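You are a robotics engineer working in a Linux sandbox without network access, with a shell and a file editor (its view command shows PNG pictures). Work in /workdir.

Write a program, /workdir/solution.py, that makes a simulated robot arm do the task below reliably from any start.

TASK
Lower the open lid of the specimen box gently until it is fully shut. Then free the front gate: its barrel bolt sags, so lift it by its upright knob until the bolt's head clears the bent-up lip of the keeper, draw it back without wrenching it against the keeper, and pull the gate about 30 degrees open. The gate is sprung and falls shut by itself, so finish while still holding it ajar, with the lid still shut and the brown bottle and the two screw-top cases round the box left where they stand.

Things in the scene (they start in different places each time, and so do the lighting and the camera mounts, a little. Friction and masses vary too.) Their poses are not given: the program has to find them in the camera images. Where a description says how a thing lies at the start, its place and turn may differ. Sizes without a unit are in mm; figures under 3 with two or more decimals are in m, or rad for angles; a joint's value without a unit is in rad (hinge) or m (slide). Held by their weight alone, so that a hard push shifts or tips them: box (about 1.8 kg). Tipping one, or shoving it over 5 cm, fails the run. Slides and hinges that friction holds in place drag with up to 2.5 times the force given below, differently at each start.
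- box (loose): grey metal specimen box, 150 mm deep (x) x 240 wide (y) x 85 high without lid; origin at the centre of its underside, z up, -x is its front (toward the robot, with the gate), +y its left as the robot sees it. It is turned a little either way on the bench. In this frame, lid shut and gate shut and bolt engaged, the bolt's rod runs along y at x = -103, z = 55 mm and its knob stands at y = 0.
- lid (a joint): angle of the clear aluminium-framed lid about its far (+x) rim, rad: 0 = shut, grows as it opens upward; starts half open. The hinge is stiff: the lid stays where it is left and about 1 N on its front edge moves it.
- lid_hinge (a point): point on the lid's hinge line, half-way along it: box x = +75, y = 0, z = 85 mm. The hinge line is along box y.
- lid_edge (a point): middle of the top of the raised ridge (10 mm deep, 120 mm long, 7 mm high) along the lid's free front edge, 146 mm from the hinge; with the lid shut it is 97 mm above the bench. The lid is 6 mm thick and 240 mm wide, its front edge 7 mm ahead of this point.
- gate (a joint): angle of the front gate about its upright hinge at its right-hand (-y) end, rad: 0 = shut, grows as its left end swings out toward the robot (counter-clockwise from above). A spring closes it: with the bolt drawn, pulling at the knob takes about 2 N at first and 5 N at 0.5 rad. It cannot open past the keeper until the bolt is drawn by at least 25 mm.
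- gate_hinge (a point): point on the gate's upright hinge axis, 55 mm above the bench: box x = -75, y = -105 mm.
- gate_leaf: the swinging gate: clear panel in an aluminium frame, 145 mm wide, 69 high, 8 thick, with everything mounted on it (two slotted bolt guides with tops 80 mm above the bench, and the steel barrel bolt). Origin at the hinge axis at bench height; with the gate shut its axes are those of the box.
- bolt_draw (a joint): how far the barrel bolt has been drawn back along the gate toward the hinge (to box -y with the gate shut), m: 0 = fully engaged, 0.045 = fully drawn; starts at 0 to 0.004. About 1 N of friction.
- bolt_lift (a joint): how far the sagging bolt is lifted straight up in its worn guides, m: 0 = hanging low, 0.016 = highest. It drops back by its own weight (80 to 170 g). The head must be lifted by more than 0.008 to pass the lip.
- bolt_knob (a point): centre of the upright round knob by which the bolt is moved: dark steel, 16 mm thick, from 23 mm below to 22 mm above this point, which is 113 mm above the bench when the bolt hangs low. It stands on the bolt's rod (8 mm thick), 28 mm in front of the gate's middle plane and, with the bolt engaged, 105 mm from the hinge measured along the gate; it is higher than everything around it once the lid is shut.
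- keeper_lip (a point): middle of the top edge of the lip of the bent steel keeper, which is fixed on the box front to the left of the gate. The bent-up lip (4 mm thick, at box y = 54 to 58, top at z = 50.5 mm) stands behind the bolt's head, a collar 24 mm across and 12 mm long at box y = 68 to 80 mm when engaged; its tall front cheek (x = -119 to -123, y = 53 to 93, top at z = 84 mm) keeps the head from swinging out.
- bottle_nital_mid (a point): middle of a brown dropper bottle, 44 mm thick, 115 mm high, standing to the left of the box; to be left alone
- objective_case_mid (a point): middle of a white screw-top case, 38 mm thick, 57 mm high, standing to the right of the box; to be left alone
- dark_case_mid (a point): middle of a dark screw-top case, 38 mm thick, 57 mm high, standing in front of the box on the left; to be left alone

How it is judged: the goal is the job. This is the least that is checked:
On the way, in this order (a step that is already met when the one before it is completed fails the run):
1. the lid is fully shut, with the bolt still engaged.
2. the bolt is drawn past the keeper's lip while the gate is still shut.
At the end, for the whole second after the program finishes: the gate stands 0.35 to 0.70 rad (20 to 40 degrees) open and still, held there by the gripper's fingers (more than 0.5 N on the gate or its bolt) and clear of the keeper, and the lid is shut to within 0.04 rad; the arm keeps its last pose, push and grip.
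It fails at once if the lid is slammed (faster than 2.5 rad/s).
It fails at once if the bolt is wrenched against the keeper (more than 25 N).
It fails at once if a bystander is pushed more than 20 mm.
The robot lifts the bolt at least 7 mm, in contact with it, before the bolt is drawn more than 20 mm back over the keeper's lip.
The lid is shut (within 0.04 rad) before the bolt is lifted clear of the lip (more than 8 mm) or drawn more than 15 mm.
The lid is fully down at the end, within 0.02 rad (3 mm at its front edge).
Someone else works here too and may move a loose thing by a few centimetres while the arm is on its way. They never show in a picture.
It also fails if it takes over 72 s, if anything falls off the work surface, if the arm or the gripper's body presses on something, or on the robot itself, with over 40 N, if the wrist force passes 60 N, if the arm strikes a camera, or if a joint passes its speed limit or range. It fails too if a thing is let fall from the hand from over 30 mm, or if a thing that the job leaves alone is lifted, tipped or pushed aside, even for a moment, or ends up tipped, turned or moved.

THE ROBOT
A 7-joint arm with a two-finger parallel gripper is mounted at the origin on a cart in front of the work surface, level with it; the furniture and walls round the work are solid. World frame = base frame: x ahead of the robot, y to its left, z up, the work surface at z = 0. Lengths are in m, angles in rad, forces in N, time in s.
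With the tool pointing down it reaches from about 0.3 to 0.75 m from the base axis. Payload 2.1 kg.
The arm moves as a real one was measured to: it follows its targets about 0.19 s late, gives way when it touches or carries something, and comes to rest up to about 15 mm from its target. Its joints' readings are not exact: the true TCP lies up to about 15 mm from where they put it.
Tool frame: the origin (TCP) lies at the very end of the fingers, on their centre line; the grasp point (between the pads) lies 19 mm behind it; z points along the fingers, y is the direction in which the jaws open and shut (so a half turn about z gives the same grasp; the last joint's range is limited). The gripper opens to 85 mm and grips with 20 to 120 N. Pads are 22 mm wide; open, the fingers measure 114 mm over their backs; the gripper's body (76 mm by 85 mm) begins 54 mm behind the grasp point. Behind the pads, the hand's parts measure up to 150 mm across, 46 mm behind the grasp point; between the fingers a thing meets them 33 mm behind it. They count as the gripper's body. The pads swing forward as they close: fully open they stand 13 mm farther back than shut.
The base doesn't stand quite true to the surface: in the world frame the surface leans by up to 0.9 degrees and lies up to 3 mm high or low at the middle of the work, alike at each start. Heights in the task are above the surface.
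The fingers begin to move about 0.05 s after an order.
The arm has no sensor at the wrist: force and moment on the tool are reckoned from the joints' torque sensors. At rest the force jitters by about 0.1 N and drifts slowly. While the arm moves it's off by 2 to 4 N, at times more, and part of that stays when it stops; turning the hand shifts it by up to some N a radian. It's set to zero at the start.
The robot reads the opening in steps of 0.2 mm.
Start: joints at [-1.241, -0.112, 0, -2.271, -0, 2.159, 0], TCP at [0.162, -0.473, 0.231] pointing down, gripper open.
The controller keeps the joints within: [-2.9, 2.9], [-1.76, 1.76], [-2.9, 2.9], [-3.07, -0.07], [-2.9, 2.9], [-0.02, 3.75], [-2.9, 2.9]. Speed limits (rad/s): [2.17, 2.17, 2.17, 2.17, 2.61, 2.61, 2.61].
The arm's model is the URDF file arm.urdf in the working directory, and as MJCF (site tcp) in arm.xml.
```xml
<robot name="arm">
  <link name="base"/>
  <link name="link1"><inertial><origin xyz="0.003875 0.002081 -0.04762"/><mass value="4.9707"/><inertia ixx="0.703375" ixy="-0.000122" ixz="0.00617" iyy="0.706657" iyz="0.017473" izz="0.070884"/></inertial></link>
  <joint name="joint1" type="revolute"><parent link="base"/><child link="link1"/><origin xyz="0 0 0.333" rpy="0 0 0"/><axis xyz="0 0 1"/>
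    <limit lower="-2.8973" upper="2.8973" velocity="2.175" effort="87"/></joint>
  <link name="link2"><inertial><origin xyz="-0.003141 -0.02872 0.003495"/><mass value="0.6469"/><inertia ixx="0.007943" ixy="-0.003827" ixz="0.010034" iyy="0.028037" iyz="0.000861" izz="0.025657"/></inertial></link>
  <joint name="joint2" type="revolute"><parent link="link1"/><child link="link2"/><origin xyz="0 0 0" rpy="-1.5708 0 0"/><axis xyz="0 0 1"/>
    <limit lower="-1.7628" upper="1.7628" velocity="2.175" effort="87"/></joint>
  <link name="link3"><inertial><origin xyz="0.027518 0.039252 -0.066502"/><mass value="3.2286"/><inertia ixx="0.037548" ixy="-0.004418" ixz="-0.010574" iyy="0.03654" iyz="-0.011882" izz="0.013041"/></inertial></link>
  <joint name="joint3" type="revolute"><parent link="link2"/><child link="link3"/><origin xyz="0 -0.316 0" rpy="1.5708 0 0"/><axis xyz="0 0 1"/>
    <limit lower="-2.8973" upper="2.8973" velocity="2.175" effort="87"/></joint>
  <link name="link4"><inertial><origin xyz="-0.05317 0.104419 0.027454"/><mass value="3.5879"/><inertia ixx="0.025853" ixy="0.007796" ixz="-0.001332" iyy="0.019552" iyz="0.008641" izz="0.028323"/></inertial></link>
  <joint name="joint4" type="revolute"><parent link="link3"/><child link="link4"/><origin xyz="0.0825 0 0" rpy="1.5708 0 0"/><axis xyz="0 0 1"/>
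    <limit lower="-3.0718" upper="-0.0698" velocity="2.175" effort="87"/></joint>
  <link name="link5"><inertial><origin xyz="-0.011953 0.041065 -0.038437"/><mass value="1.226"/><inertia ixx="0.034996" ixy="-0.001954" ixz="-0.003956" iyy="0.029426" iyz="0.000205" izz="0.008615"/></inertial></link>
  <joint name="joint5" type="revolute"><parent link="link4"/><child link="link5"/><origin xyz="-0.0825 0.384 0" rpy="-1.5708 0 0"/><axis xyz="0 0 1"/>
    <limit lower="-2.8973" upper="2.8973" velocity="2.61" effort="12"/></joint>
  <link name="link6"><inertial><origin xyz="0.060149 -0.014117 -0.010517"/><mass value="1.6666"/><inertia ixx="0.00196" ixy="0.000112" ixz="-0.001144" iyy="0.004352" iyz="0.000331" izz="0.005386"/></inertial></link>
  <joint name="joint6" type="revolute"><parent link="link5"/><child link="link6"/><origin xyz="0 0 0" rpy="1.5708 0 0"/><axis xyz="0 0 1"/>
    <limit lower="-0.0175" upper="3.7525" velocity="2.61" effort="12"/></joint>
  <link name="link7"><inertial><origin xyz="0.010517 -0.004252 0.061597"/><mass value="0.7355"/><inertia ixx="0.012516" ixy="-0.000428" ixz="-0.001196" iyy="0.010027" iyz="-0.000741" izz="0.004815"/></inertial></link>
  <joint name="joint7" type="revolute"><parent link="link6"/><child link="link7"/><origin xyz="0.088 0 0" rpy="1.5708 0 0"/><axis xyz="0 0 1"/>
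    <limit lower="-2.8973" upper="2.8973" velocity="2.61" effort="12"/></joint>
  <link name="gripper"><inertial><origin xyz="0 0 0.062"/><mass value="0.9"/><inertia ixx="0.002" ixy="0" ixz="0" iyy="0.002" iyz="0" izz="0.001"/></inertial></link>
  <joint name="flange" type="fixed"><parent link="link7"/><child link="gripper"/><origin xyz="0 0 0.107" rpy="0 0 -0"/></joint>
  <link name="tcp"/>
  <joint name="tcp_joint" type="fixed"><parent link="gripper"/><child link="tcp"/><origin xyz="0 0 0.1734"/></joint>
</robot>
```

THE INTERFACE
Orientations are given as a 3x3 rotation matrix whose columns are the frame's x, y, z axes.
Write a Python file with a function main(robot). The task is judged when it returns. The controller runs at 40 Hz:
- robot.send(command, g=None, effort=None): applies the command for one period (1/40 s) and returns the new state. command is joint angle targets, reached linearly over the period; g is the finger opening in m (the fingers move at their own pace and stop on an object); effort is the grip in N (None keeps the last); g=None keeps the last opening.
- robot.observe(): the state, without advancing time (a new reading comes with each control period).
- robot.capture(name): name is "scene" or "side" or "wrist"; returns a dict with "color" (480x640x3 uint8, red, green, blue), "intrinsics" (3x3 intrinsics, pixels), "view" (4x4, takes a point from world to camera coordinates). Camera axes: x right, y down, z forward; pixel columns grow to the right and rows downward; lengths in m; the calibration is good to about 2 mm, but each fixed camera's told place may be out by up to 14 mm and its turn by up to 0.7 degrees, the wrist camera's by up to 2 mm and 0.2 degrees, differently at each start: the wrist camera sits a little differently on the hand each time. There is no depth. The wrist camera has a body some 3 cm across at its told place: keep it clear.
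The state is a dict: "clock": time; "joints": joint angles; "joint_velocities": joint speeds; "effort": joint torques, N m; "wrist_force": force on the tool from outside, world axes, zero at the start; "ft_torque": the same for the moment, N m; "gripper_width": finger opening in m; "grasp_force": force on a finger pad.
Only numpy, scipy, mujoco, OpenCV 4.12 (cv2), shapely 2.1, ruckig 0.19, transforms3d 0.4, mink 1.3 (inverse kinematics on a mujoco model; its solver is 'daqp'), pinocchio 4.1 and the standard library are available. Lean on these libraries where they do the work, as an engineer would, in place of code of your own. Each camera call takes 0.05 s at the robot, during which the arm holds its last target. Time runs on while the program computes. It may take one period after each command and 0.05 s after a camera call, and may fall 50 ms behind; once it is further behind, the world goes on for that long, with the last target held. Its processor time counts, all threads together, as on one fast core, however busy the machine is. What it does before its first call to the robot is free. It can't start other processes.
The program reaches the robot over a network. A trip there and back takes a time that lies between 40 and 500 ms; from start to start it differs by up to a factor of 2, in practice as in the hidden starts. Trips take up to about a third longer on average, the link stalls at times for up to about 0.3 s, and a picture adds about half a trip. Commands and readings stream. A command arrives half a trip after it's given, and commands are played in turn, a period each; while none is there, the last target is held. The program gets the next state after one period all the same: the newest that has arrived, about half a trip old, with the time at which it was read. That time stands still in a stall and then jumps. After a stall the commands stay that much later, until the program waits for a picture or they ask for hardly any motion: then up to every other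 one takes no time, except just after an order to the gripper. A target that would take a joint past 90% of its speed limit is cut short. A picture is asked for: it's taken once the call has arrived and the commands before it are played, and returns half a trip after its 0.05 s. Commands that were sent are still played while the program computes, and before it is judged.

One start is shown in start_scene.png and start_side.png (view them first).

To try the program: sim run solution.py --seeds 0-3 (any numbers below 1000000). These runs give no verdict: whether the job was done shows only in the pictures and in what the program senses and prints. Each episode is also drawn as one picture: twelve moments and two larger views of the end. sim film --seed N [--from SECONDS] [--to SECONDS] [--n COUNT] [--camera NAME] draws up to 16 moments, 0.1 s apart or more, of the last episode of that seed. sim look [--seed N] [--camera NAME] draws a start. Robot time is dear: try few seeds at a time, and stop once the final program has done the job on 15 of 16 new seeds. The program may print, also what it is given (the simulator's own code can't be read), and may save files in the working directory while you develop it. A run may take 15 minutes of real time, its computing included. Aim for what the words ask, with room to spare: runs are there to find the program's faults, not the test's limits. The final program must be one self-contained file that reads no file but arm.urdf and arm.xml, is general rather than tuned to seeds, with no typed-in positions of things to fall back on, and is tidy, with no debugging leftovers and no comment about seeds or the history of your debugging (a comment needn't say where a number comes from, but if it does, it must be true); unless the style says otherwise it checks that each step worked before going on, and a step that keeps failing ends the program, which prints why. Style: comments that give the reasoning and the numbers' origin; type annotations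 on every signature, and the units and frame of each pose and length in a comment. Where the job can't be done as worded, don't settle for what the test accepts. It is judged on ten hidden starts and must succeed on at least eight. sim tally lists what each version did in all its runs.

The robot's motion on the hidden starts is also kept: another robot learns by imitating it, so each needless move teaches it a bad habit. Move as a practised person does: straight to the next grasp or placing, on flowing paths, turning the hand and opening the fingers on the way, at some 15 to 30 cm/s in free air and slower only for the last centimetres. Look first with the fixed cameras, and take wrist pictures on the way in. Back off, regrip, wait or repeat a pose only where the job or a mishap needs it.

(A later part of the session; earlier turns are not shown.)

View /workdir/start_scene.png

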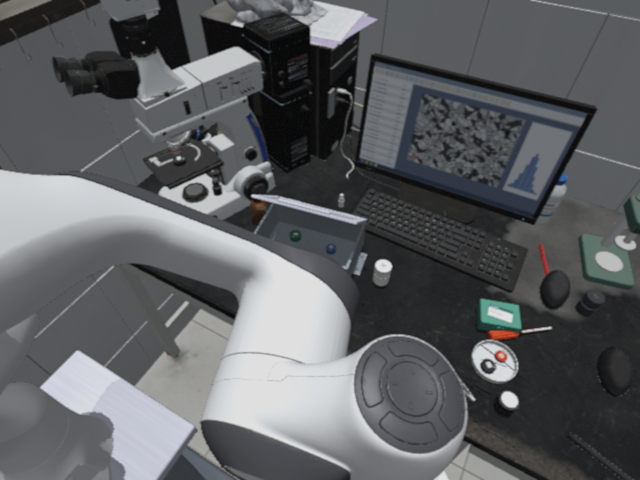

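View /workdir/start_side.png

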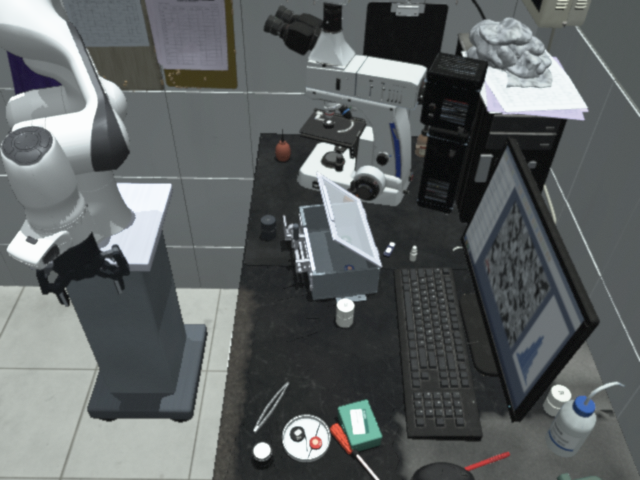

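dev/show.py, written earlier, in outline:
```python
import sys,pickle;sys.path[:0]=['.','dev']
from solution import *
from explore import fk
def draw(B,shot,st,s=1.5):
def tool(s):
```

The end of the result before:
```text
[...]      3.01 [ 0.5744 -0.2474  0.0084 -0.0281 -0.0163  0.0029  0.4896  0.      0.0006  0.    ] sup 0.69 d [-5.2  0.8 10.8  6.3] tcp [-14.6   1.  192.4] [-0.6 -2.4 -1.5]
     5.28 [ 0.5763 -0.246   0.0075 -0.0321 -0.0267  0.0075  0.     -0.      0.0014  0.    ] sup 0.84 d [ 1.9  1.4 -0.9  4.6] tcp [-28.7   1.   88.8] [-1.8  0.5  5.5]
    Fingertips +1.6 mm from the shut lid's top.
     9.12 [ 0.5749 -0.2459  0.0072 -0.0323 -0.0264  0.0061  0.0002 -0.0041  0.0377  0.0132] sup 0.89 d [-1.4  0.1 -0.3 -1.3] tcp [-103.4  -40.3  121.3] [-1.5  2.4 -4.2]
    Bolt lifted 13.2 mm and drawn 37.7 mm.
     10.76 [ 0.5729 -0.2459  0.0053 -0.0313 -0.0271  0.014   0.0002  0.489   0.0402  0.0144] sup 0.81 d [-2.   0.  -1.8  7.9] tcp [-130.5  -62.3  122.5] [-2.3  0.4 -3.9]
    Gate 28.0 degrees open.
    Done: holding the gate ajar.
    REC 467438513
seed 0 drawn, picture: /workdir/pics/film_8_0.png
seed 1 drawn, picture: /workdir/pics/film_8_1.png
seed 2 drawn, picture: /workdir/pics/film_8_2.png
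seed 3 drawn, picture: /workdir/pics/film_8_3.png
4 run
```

```bash
cd /workdir; cat > dev/audit.py <<'E'
# independent check from the side camera, before and ~1 s after the end
import sys;sys.path[:0]=['.','dev']
from show import *
np.set_printoptions(precision=3)
B=BoxModel();rows=[]
for k in sys.argv[1:]:
    log,pics,last=pickle.load(open(f'data/run_{k}.pkl','rb'))
    B.data.mocap_pos[:]=(0,0,-10)
    a=log[0][3].copy();lever=tool(pics[0][2])[:3,3]-a[:3];a[:3]+=lever-Rotation.from_euler('XY',a[3:5]).apply(lever)
    sp=np.array([0.05, 0.05, 1e-4, 1e-4, 1e-4, 0.2, 0.2, 1e-4, 1e-3, 1e-4])
    a=B.refine(Picture(pics[0][1]),a,sp,(3,2,2)).state
    st=a.copy();st[6:]=0,.5,.039,.014;sp[7]=.2;B.place_hand(tool(pics[-1][2]),.016);P=Picture(pics[-1][1])
    c=B.search(P,variants(st,{YAW:np.linspace(-.2,.2,9)}),(.06,.06),.003,3,3)
    b=max((B.refine(P,s+[0,0,0,0,0,0,0,g,0,0],sp,(5,4,3,2,2)) for s in c[:3] for g in(-.05,0,.05)),key=lambda f:f.support)
    q0=log[-37][2];q1=log[-1][2]
    print(k,'box moved mm/mrad',((b.state-a)[[0,1,5]]*1e3).round(1),'lid %.3f gate %.3f sup %.2f'%(b.state[6],b.state[7],b.support),'tcp drift mm %.2f'%(1e3*np.linalg.norm(tool(q0)[:3,3]-tool(q1)[:3,3])),'w %.4f'%q1['gripper_width'])
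    u,v=P.project(a[None,:3])[0][0].astype(int)
    sl=np.s_[3*v-300:3*v+230,3*u-270:3*u+190]
    big=lambda c:cv2.resize(c['color'][...,::-1],None,fx=3,fy=3,interpolation=cv2.INTER_CUBIC)
    F=list(fits(log,pics,last));ims=[]
    for j in (0,1,-1):
        shot,s,st,T=F[j];B.place_hand(T,s['gripper_width']);ims.append(cv2.resize(draw(B,shot,st,1.1),(480,360),interpolation=cv2.INTER_AREA))
    rows.append(np.hstack([cv2.resize(cv2.addWeighted(big(pics[0][1]),.35,big(pics[-1][1]),.65,0)[sl],(312,360))]+ims))
for i in range(0,len(rows),4):cv2.imwrite(f'a{i//4}.png',np.vstack(rows[i:i+4]))
E
python dev/audit.py 3950035411 810528077 860691172 467438513; python dev/show.py 810528077 4 | tail -70
```

View /workdir/a0.png

```text
3950035411 box moved mm/mrad [-0.3  0.3  0.5] lid -0.002 gate 0.493 sup 0.73 tcp drift mm 1.42 w 0.0134
810528077 box moved mm/mrad [-1.9  3.1 51.7] lid -0.010 gate 0.464 sup 0.77 tcp drift mm 2.81 w 0.0134
860691172 box moved mm/mrad [ 0.1 -0.6 -3.8] lid 0.022 gate 0.506 sup 0.75 tcp drift mm 1.11 w 0.0134
467438513 box moved mm/mrad [-0.2  0.   2.9] lid -0.028 gate 0.506 sup 0.73 tcp drift mm 1.76 w 0.0134
124 4.31 [  7.9  -0.1 181.5] [ -9.5  -1.3 201.6] [22.8  6.6 -8.4] [ 1.6  5.2 -0.5] 46.0 0
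128 4.41 [  5.8  -0.  168.3] [ -2.3  -0.1 197.4] [19.1  3.7 -6.6] [ 0.7  5.1 -0.4] 46.0 0
132 4.51 [ -0.8  -0.  156.1] [  4.8   1.  190.1] [14.5  0.5 -4.7] [ 2.3  2.7 -0.4] 46.0 0
136 4.61 [ -9.4   0.  145.1] [  7.6   1.4 178.4] [11.4 -1.  -4.1] [2.2 4.3 1.7] 46.0 0
140 4.71 [-16.5  -0.  133.2] [  3.9   1.3 165.1] [10.2 -0.2 -4.3] [ 3.3  4.9 -1.5] 46.0 0
144 4.81 [-21.6  -0.  121.5] [ -4.    1.4 152.3] [10.3  2.  -5.2] [3.7 5.  1.2] 46.0 0
148 4.91 [-24.9   0.  111.2] [-12.1   1.6 140.2] [11.1  1.6 -4.8] [2.  3.6 2.1] 46.0 1
152 5.01 [-26.9   0.  102.6] [-17.9   1.7 128.8] [10.8 -0.9 -4.5] [3.5 3.4 1. ] 46.0 1
156 5.11 [-28.    0.   95.9] [-21.6   1.9 118.4] [10.3 -3.2 -3. ] [3.4 5.2 2.7] 46.0 1
160 5.21 [-28.6   0.   91.1] [-24.    1.9 108.9] [10.5 -3.9 -2.8] [4.3 5.6 2.6] 46.0 1
164 5.31 [-28.9   0.   88.3] [-25.5   2.  100.8] [11.1 -4.4 -2.8] [3.6 6.2 2. ] 46.0 1
168 5.41 [-29.   -0.   87.3] [-26.2   2.1  94.3] [11.2 -4.6 -2.7] [3.2 4.  2.9] 46.0 1
172 6.00 [-31.1  -1.8  87.9] [-29.    0.4  89.2] [ 8.5 -3.9 -3.9] [0.4 5.4 8.9] 46.0 4
176 6.10 [-31.1  -1.7  88.3] [-29.    0.4  89.1] [ 8.5 -3.7 -4. ] [0.5 5.5 9. ] 46.0 4
180 6.20 [-31.   -1.5  91. ] [-29.    0.4  89.1] [ 8.7 -2.4 -4.5] [0.5 5.6 9. ] 46.0 4
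184 6.30 [-31.7  -1.   97.5] [-29.    0.4  89.2] [ 9.1  0.6 -5.9] [0.5 5.5 8.9] 46.0 4
188 6.40 [-37.6  -0.7 105.9] [-29.1   0.4  89.3] [ 9.5  4.5 -7.6] [2.2 5.2 4.2] 46.0 2
192 6.50 [-50.6  -0.9 109.8] [-30.7   0.6  89.7] [ 9.   9.8 -7. ] [2.8 3.7 0.2] 46.0 0
196 6.60 [-65.5  -1.2 110.2] [-34.8  -0.1  92.8] [ 4.9 13.5 -3.5] [ 4.6  4.6 -1. ] 46.0 0
200 6.70 [-79.7  -1.4 109.3] [-43.9  -2.1  99.5] [-2.2 12.6  0.1] [1.9 4.5 1.2] 46.0 0
204 6.80 [-91.1  -1.5 108.3] [-56.5  -3.9 104.9] [-6.6  7.4  1.7] [4.  4.3 0.2] 46.0 0
208 6.90 [-98.6  -1.5 107.5] [-70.3  -4.9 108.2] [-9.7  3.9  2.5] [ 3.1  4.5 -0.8] 46.0 0
212 7.00 [-102.2   -1.5  107.1] [-83.5  -5.1 109.4] [-11.6   2.4   3.2] [4.4 3.9 1.4] 46.0 0
216 7.10 [-103.    -1.5  107. ] [-93.9  -4.8 109.1] [-12.2   2.2   3.6] [1.1 3.3 0.1] 46.0 0
220 7.20 [-103.    -1.5  107. ] [-100.6   -4.5  108.3] [-11.9   2.5   3.7] [ 0.7  3.3 -0.2] 46.0 0
224 7.30 [-103.    -1.5  107. ] [-103.5   -4.4  107.6] [-11.3   2.8   3.6] [ 0.6  3.7 -0.2] 46.0 0
228 7.40 [-103.    -1.5  107. ] [-104.    -4.5  107.3] [-10.8   3.1   3.3] [1.  3.5 0.6] 46.0 0
232 7.50 [-103.    -1.5  107. ] [-104.1   -4.5  107.2] [-10.7   3.1   3.1] [0.7 3.7 0.5] 36.4 0
236 7.60 [-103.    -1.5  107. ] [-104.1   -4.4  107.2] [-10.4   3.1   2.8] [-0.5  6.1  1.6] 21.5 1
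240 7.70 [-103.    -1.5  107. ] [-103.9   -3.6  107.7] [-9.8  2.2  2.9] [1.4 4.1 0.1] 13.4 78
244 7.80 [-103.    -1.6  107.5] [-104.    -3.3  107.6] [-9.6  2.3  3.4] [2.3 3.4 1.3] 13.4 78
248 7.90 [-103.2   -1.9  109.6] [-104.    -3.3  107.6] [-9.6  2.2  3.5] [2.3 3.6 1.2] 13.4 78
252 8.00 [-103.4   -2.6  113.4] [-104.    -3.3  107.6] [-9.6  2.2  3.6] [2.4 3.5 1.2] 13.4 78
256 8.10 [-103.7   -3.2  117.3] [-104.    -3.4  107.8] [-9.2  2.   3.7] [2.7 3.4 0. ] 13.4 78
260 8.20 [-103.9   -3.7  120. ] [-104.1   -3.5  109.4] [-8.4  1.8  4. ] [ 3.1  4.3 -0.3] 13.4 78
264 8.30 [-103.9   -3.8  120.7] [-104.2   -3.8  112.7] [-7.1  3.2  4. ] [ 1.8  4.  -0.1] 13.4 78
268 8.40 [-103.9   -3.8  120.8] [-104.3   -4.1  116.3] [-5.9  4.6  3.9] [ 1.6  5.  -0.3] 13.4 78
272 8.50 [-103.9   -3.8  120.8] [-104.4   -4.1  118.8] [-5.6  5.1  4. ] [ 1.3  5.  -0.1] 13.4 78
276 8.60 [-103.9   -4.1  120.8] [-104.4   -4.1  119.8] [-6.   5.   3.9] [ 1.1  5.3 -0.5] 13.4 78
280 8.70 [-103.9   -5.7  120.8] [-104.4   -4.1  120.2] [-6.1  4.9  3.8] [ 0.8  5.2 -0.4] 13.4 78
284 8.80 [-103.9   -9.8  120.8] [-104.4   -4.1  120.3] [-6.2  4.8  3.8] [ 1.   5.6 -0.5] 13.4 78
288 8.90 [-103.9  -15.4  120.8] [-104.5   -4.3  120.4] [-6.2  4.9  4. ] [ 1.1  6.3 -0.2] 13.4 78
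292 9.00 [-103.9  -21.3  120.8] [-104.4   -5.5  120.6] [-5.6  5.2  4.2] [ 0.7  7.1 -0.7] 13.4 78
296 9.10 [-103.9  -27.3  120.8] [-104.5   -9.   120.6] [-3.8  5.7  3.8] [ 1.3  5.6 -0.8] 13.4 78
300 9.20 [-103.9  -33.   120.8] [-104.5  -14.3  120.6] [-1.8  5.5  3.1] [1.9 5.7 0.5] 13.4 78
304 9.30 [-103.9  -37.6  120.8] [-104.6  -20.4  120.7] [-0.1  4.6  2.2] [ 1.5  8.  -1.1] 13.4 78
308 9.40 [-103.9  -39.8  120.8] [-104.7  -26.7  120.8] [1.5 3.7 1.2] [ 0.7  7.1 -1.5] 13.4 78
312 9.50 [-103.9  -40.3  120.8] [-104.8  -32.5  121. ] [2.9 2.8 0.5] [ 2.2  5.  -0.7] 13.4 78
316 9.99 [-102.6  -40.4  121.7] [-103.5  -39.5  122.5] [ 3.6  1.  -0.7] [1.4 6.8 0.4] 13.4 78
320 10.09 [-103.   -40.6  121.7] [-103.5  -39.6  122.5] [ 3.6  0.9 -7. ] [1.5 6.9 0.5] 13.4 78
324 10.19 [-104.7  -41.1  121.9] [-103.5  -39.5  122.5] [  3.5   0.9 -29.7] [1.6 6.9 0.4] 13.4 78
328 10.29 [-107.8  -42.1  122.2] [-103.6  -39.6  122.5] [  3.4   0.7 -71.5] [1.8 6.9 0.4] 13.4 78
332 10.39 [-111.7  -44.   122.4] [-103.8  -40.   122.5] [   3.2    0.5 -121.4] [3.1 6.5 0.5] 13.4 78
336 10.49 [-115.6  -46.4  122.5] [-105.3  -40.8  122.7] [   2.7    1.1 -159.6] [4.2 7.1 1.4] 13.4 78
340 10.59 [-119.4  -49.2  122.5] [-108.1  -42.3  123. ] [   1.     0.3 -176.6] [ 4.   5.8 -1.2] 13.4 78
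344 10.69 [-122.9  -52.2  122.5] [-111.6  -44.5  123. ] [  -0.6   -0.3 -178.9] [ 2.9  5.2 -1.9] 13.4 78
348 10.79 [-126.2  -55.4  122.5] [-115.2  -47.2  123. ] [  -1.7   -0.6 -177.5] [4.1 4.7 0.1] 13.4 78
352 10.89 [-129.1  -58.5  122.5] [-118.5  -50.2  123. ] [  -2.6   -1.3 -171.1] [ 5.3  5.6 -0.9] 13.4 78
356 10.99 [-131.1  -60.9  122.5] [-121.4  -53.5  123.1] [  -3.2   -2.  -148.8] [ 4.6  6.2 -1.2] 13.4 78
360 11.09 [-132.1  -62.2  122.5] [-124.1  -56.9  123.3] [  -3.6   -2.8 -107.3] [ 3.6  6.4 -1.8] 13.4 78
364 11.19 [-132.4  -62.6  122.5] [-126.3  -60.   123.4] [ -3.7  -3.6 -56.8] [ 3.8  5.  -0.6] 13.4 78
368 11.78 [-133.8  -59.2  124.7] [-130.   -60.4  125.8] [-3.8 -4.4  7.2] [ 4.4  4.  -1.1] 13.4 78
372 11.88 [-133.8  -59.2  124.7] [-130.   -60.4  125.8] [-3.8 -4.4  7.2] [ 4.4  3.9 -1.1] 13.4 78
376 11.97 [-133.8  -59.2  124.7] [-130.   -60.4  125.8] [-3.8 -4.4  7.2] [ 4.3  4.  -1.1] 13.4 78
380 12.07 [-133.8  -59.2  124.7] [-130.   -60.4  125.8] [-3.8 -4.4  7.2] [ 4.3  3.9 -1.1] 13.4 78
384 12.18 [-133.8  -59.2  124.7] [-130.   -60.4  125.8] [-3.8 -4.4  7.2] [ 4.3  3.9 -1.1] 13.4 78
388 12.28 [-133.8  -59.2  124.7] [-130.   -60.4  125.8] [-3.8 -4.5  7.2] [ 4.4  3.9 -1.1] 13.4 78
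392 12.38 [-133.8  -59.2  124.7] [-130.   -60.4  125.8] [-3.8 -4.4  7.2] [ 4.4  3.9 -1.1] 13.4 78
396 12.47 [-133.8  -59.2  124.7] [-130.   -60.4  125.8] [-3.8 -4.4  7.2] [ 4.4  3.9 -1. ] 13.4 78
400 12.57 [-133.8  -59.2  124.7] [-130.   -60.4  125.8] [-3.8 -4.4  7.2] [ 4.3  3.9 -1. ] 13.4 78
```

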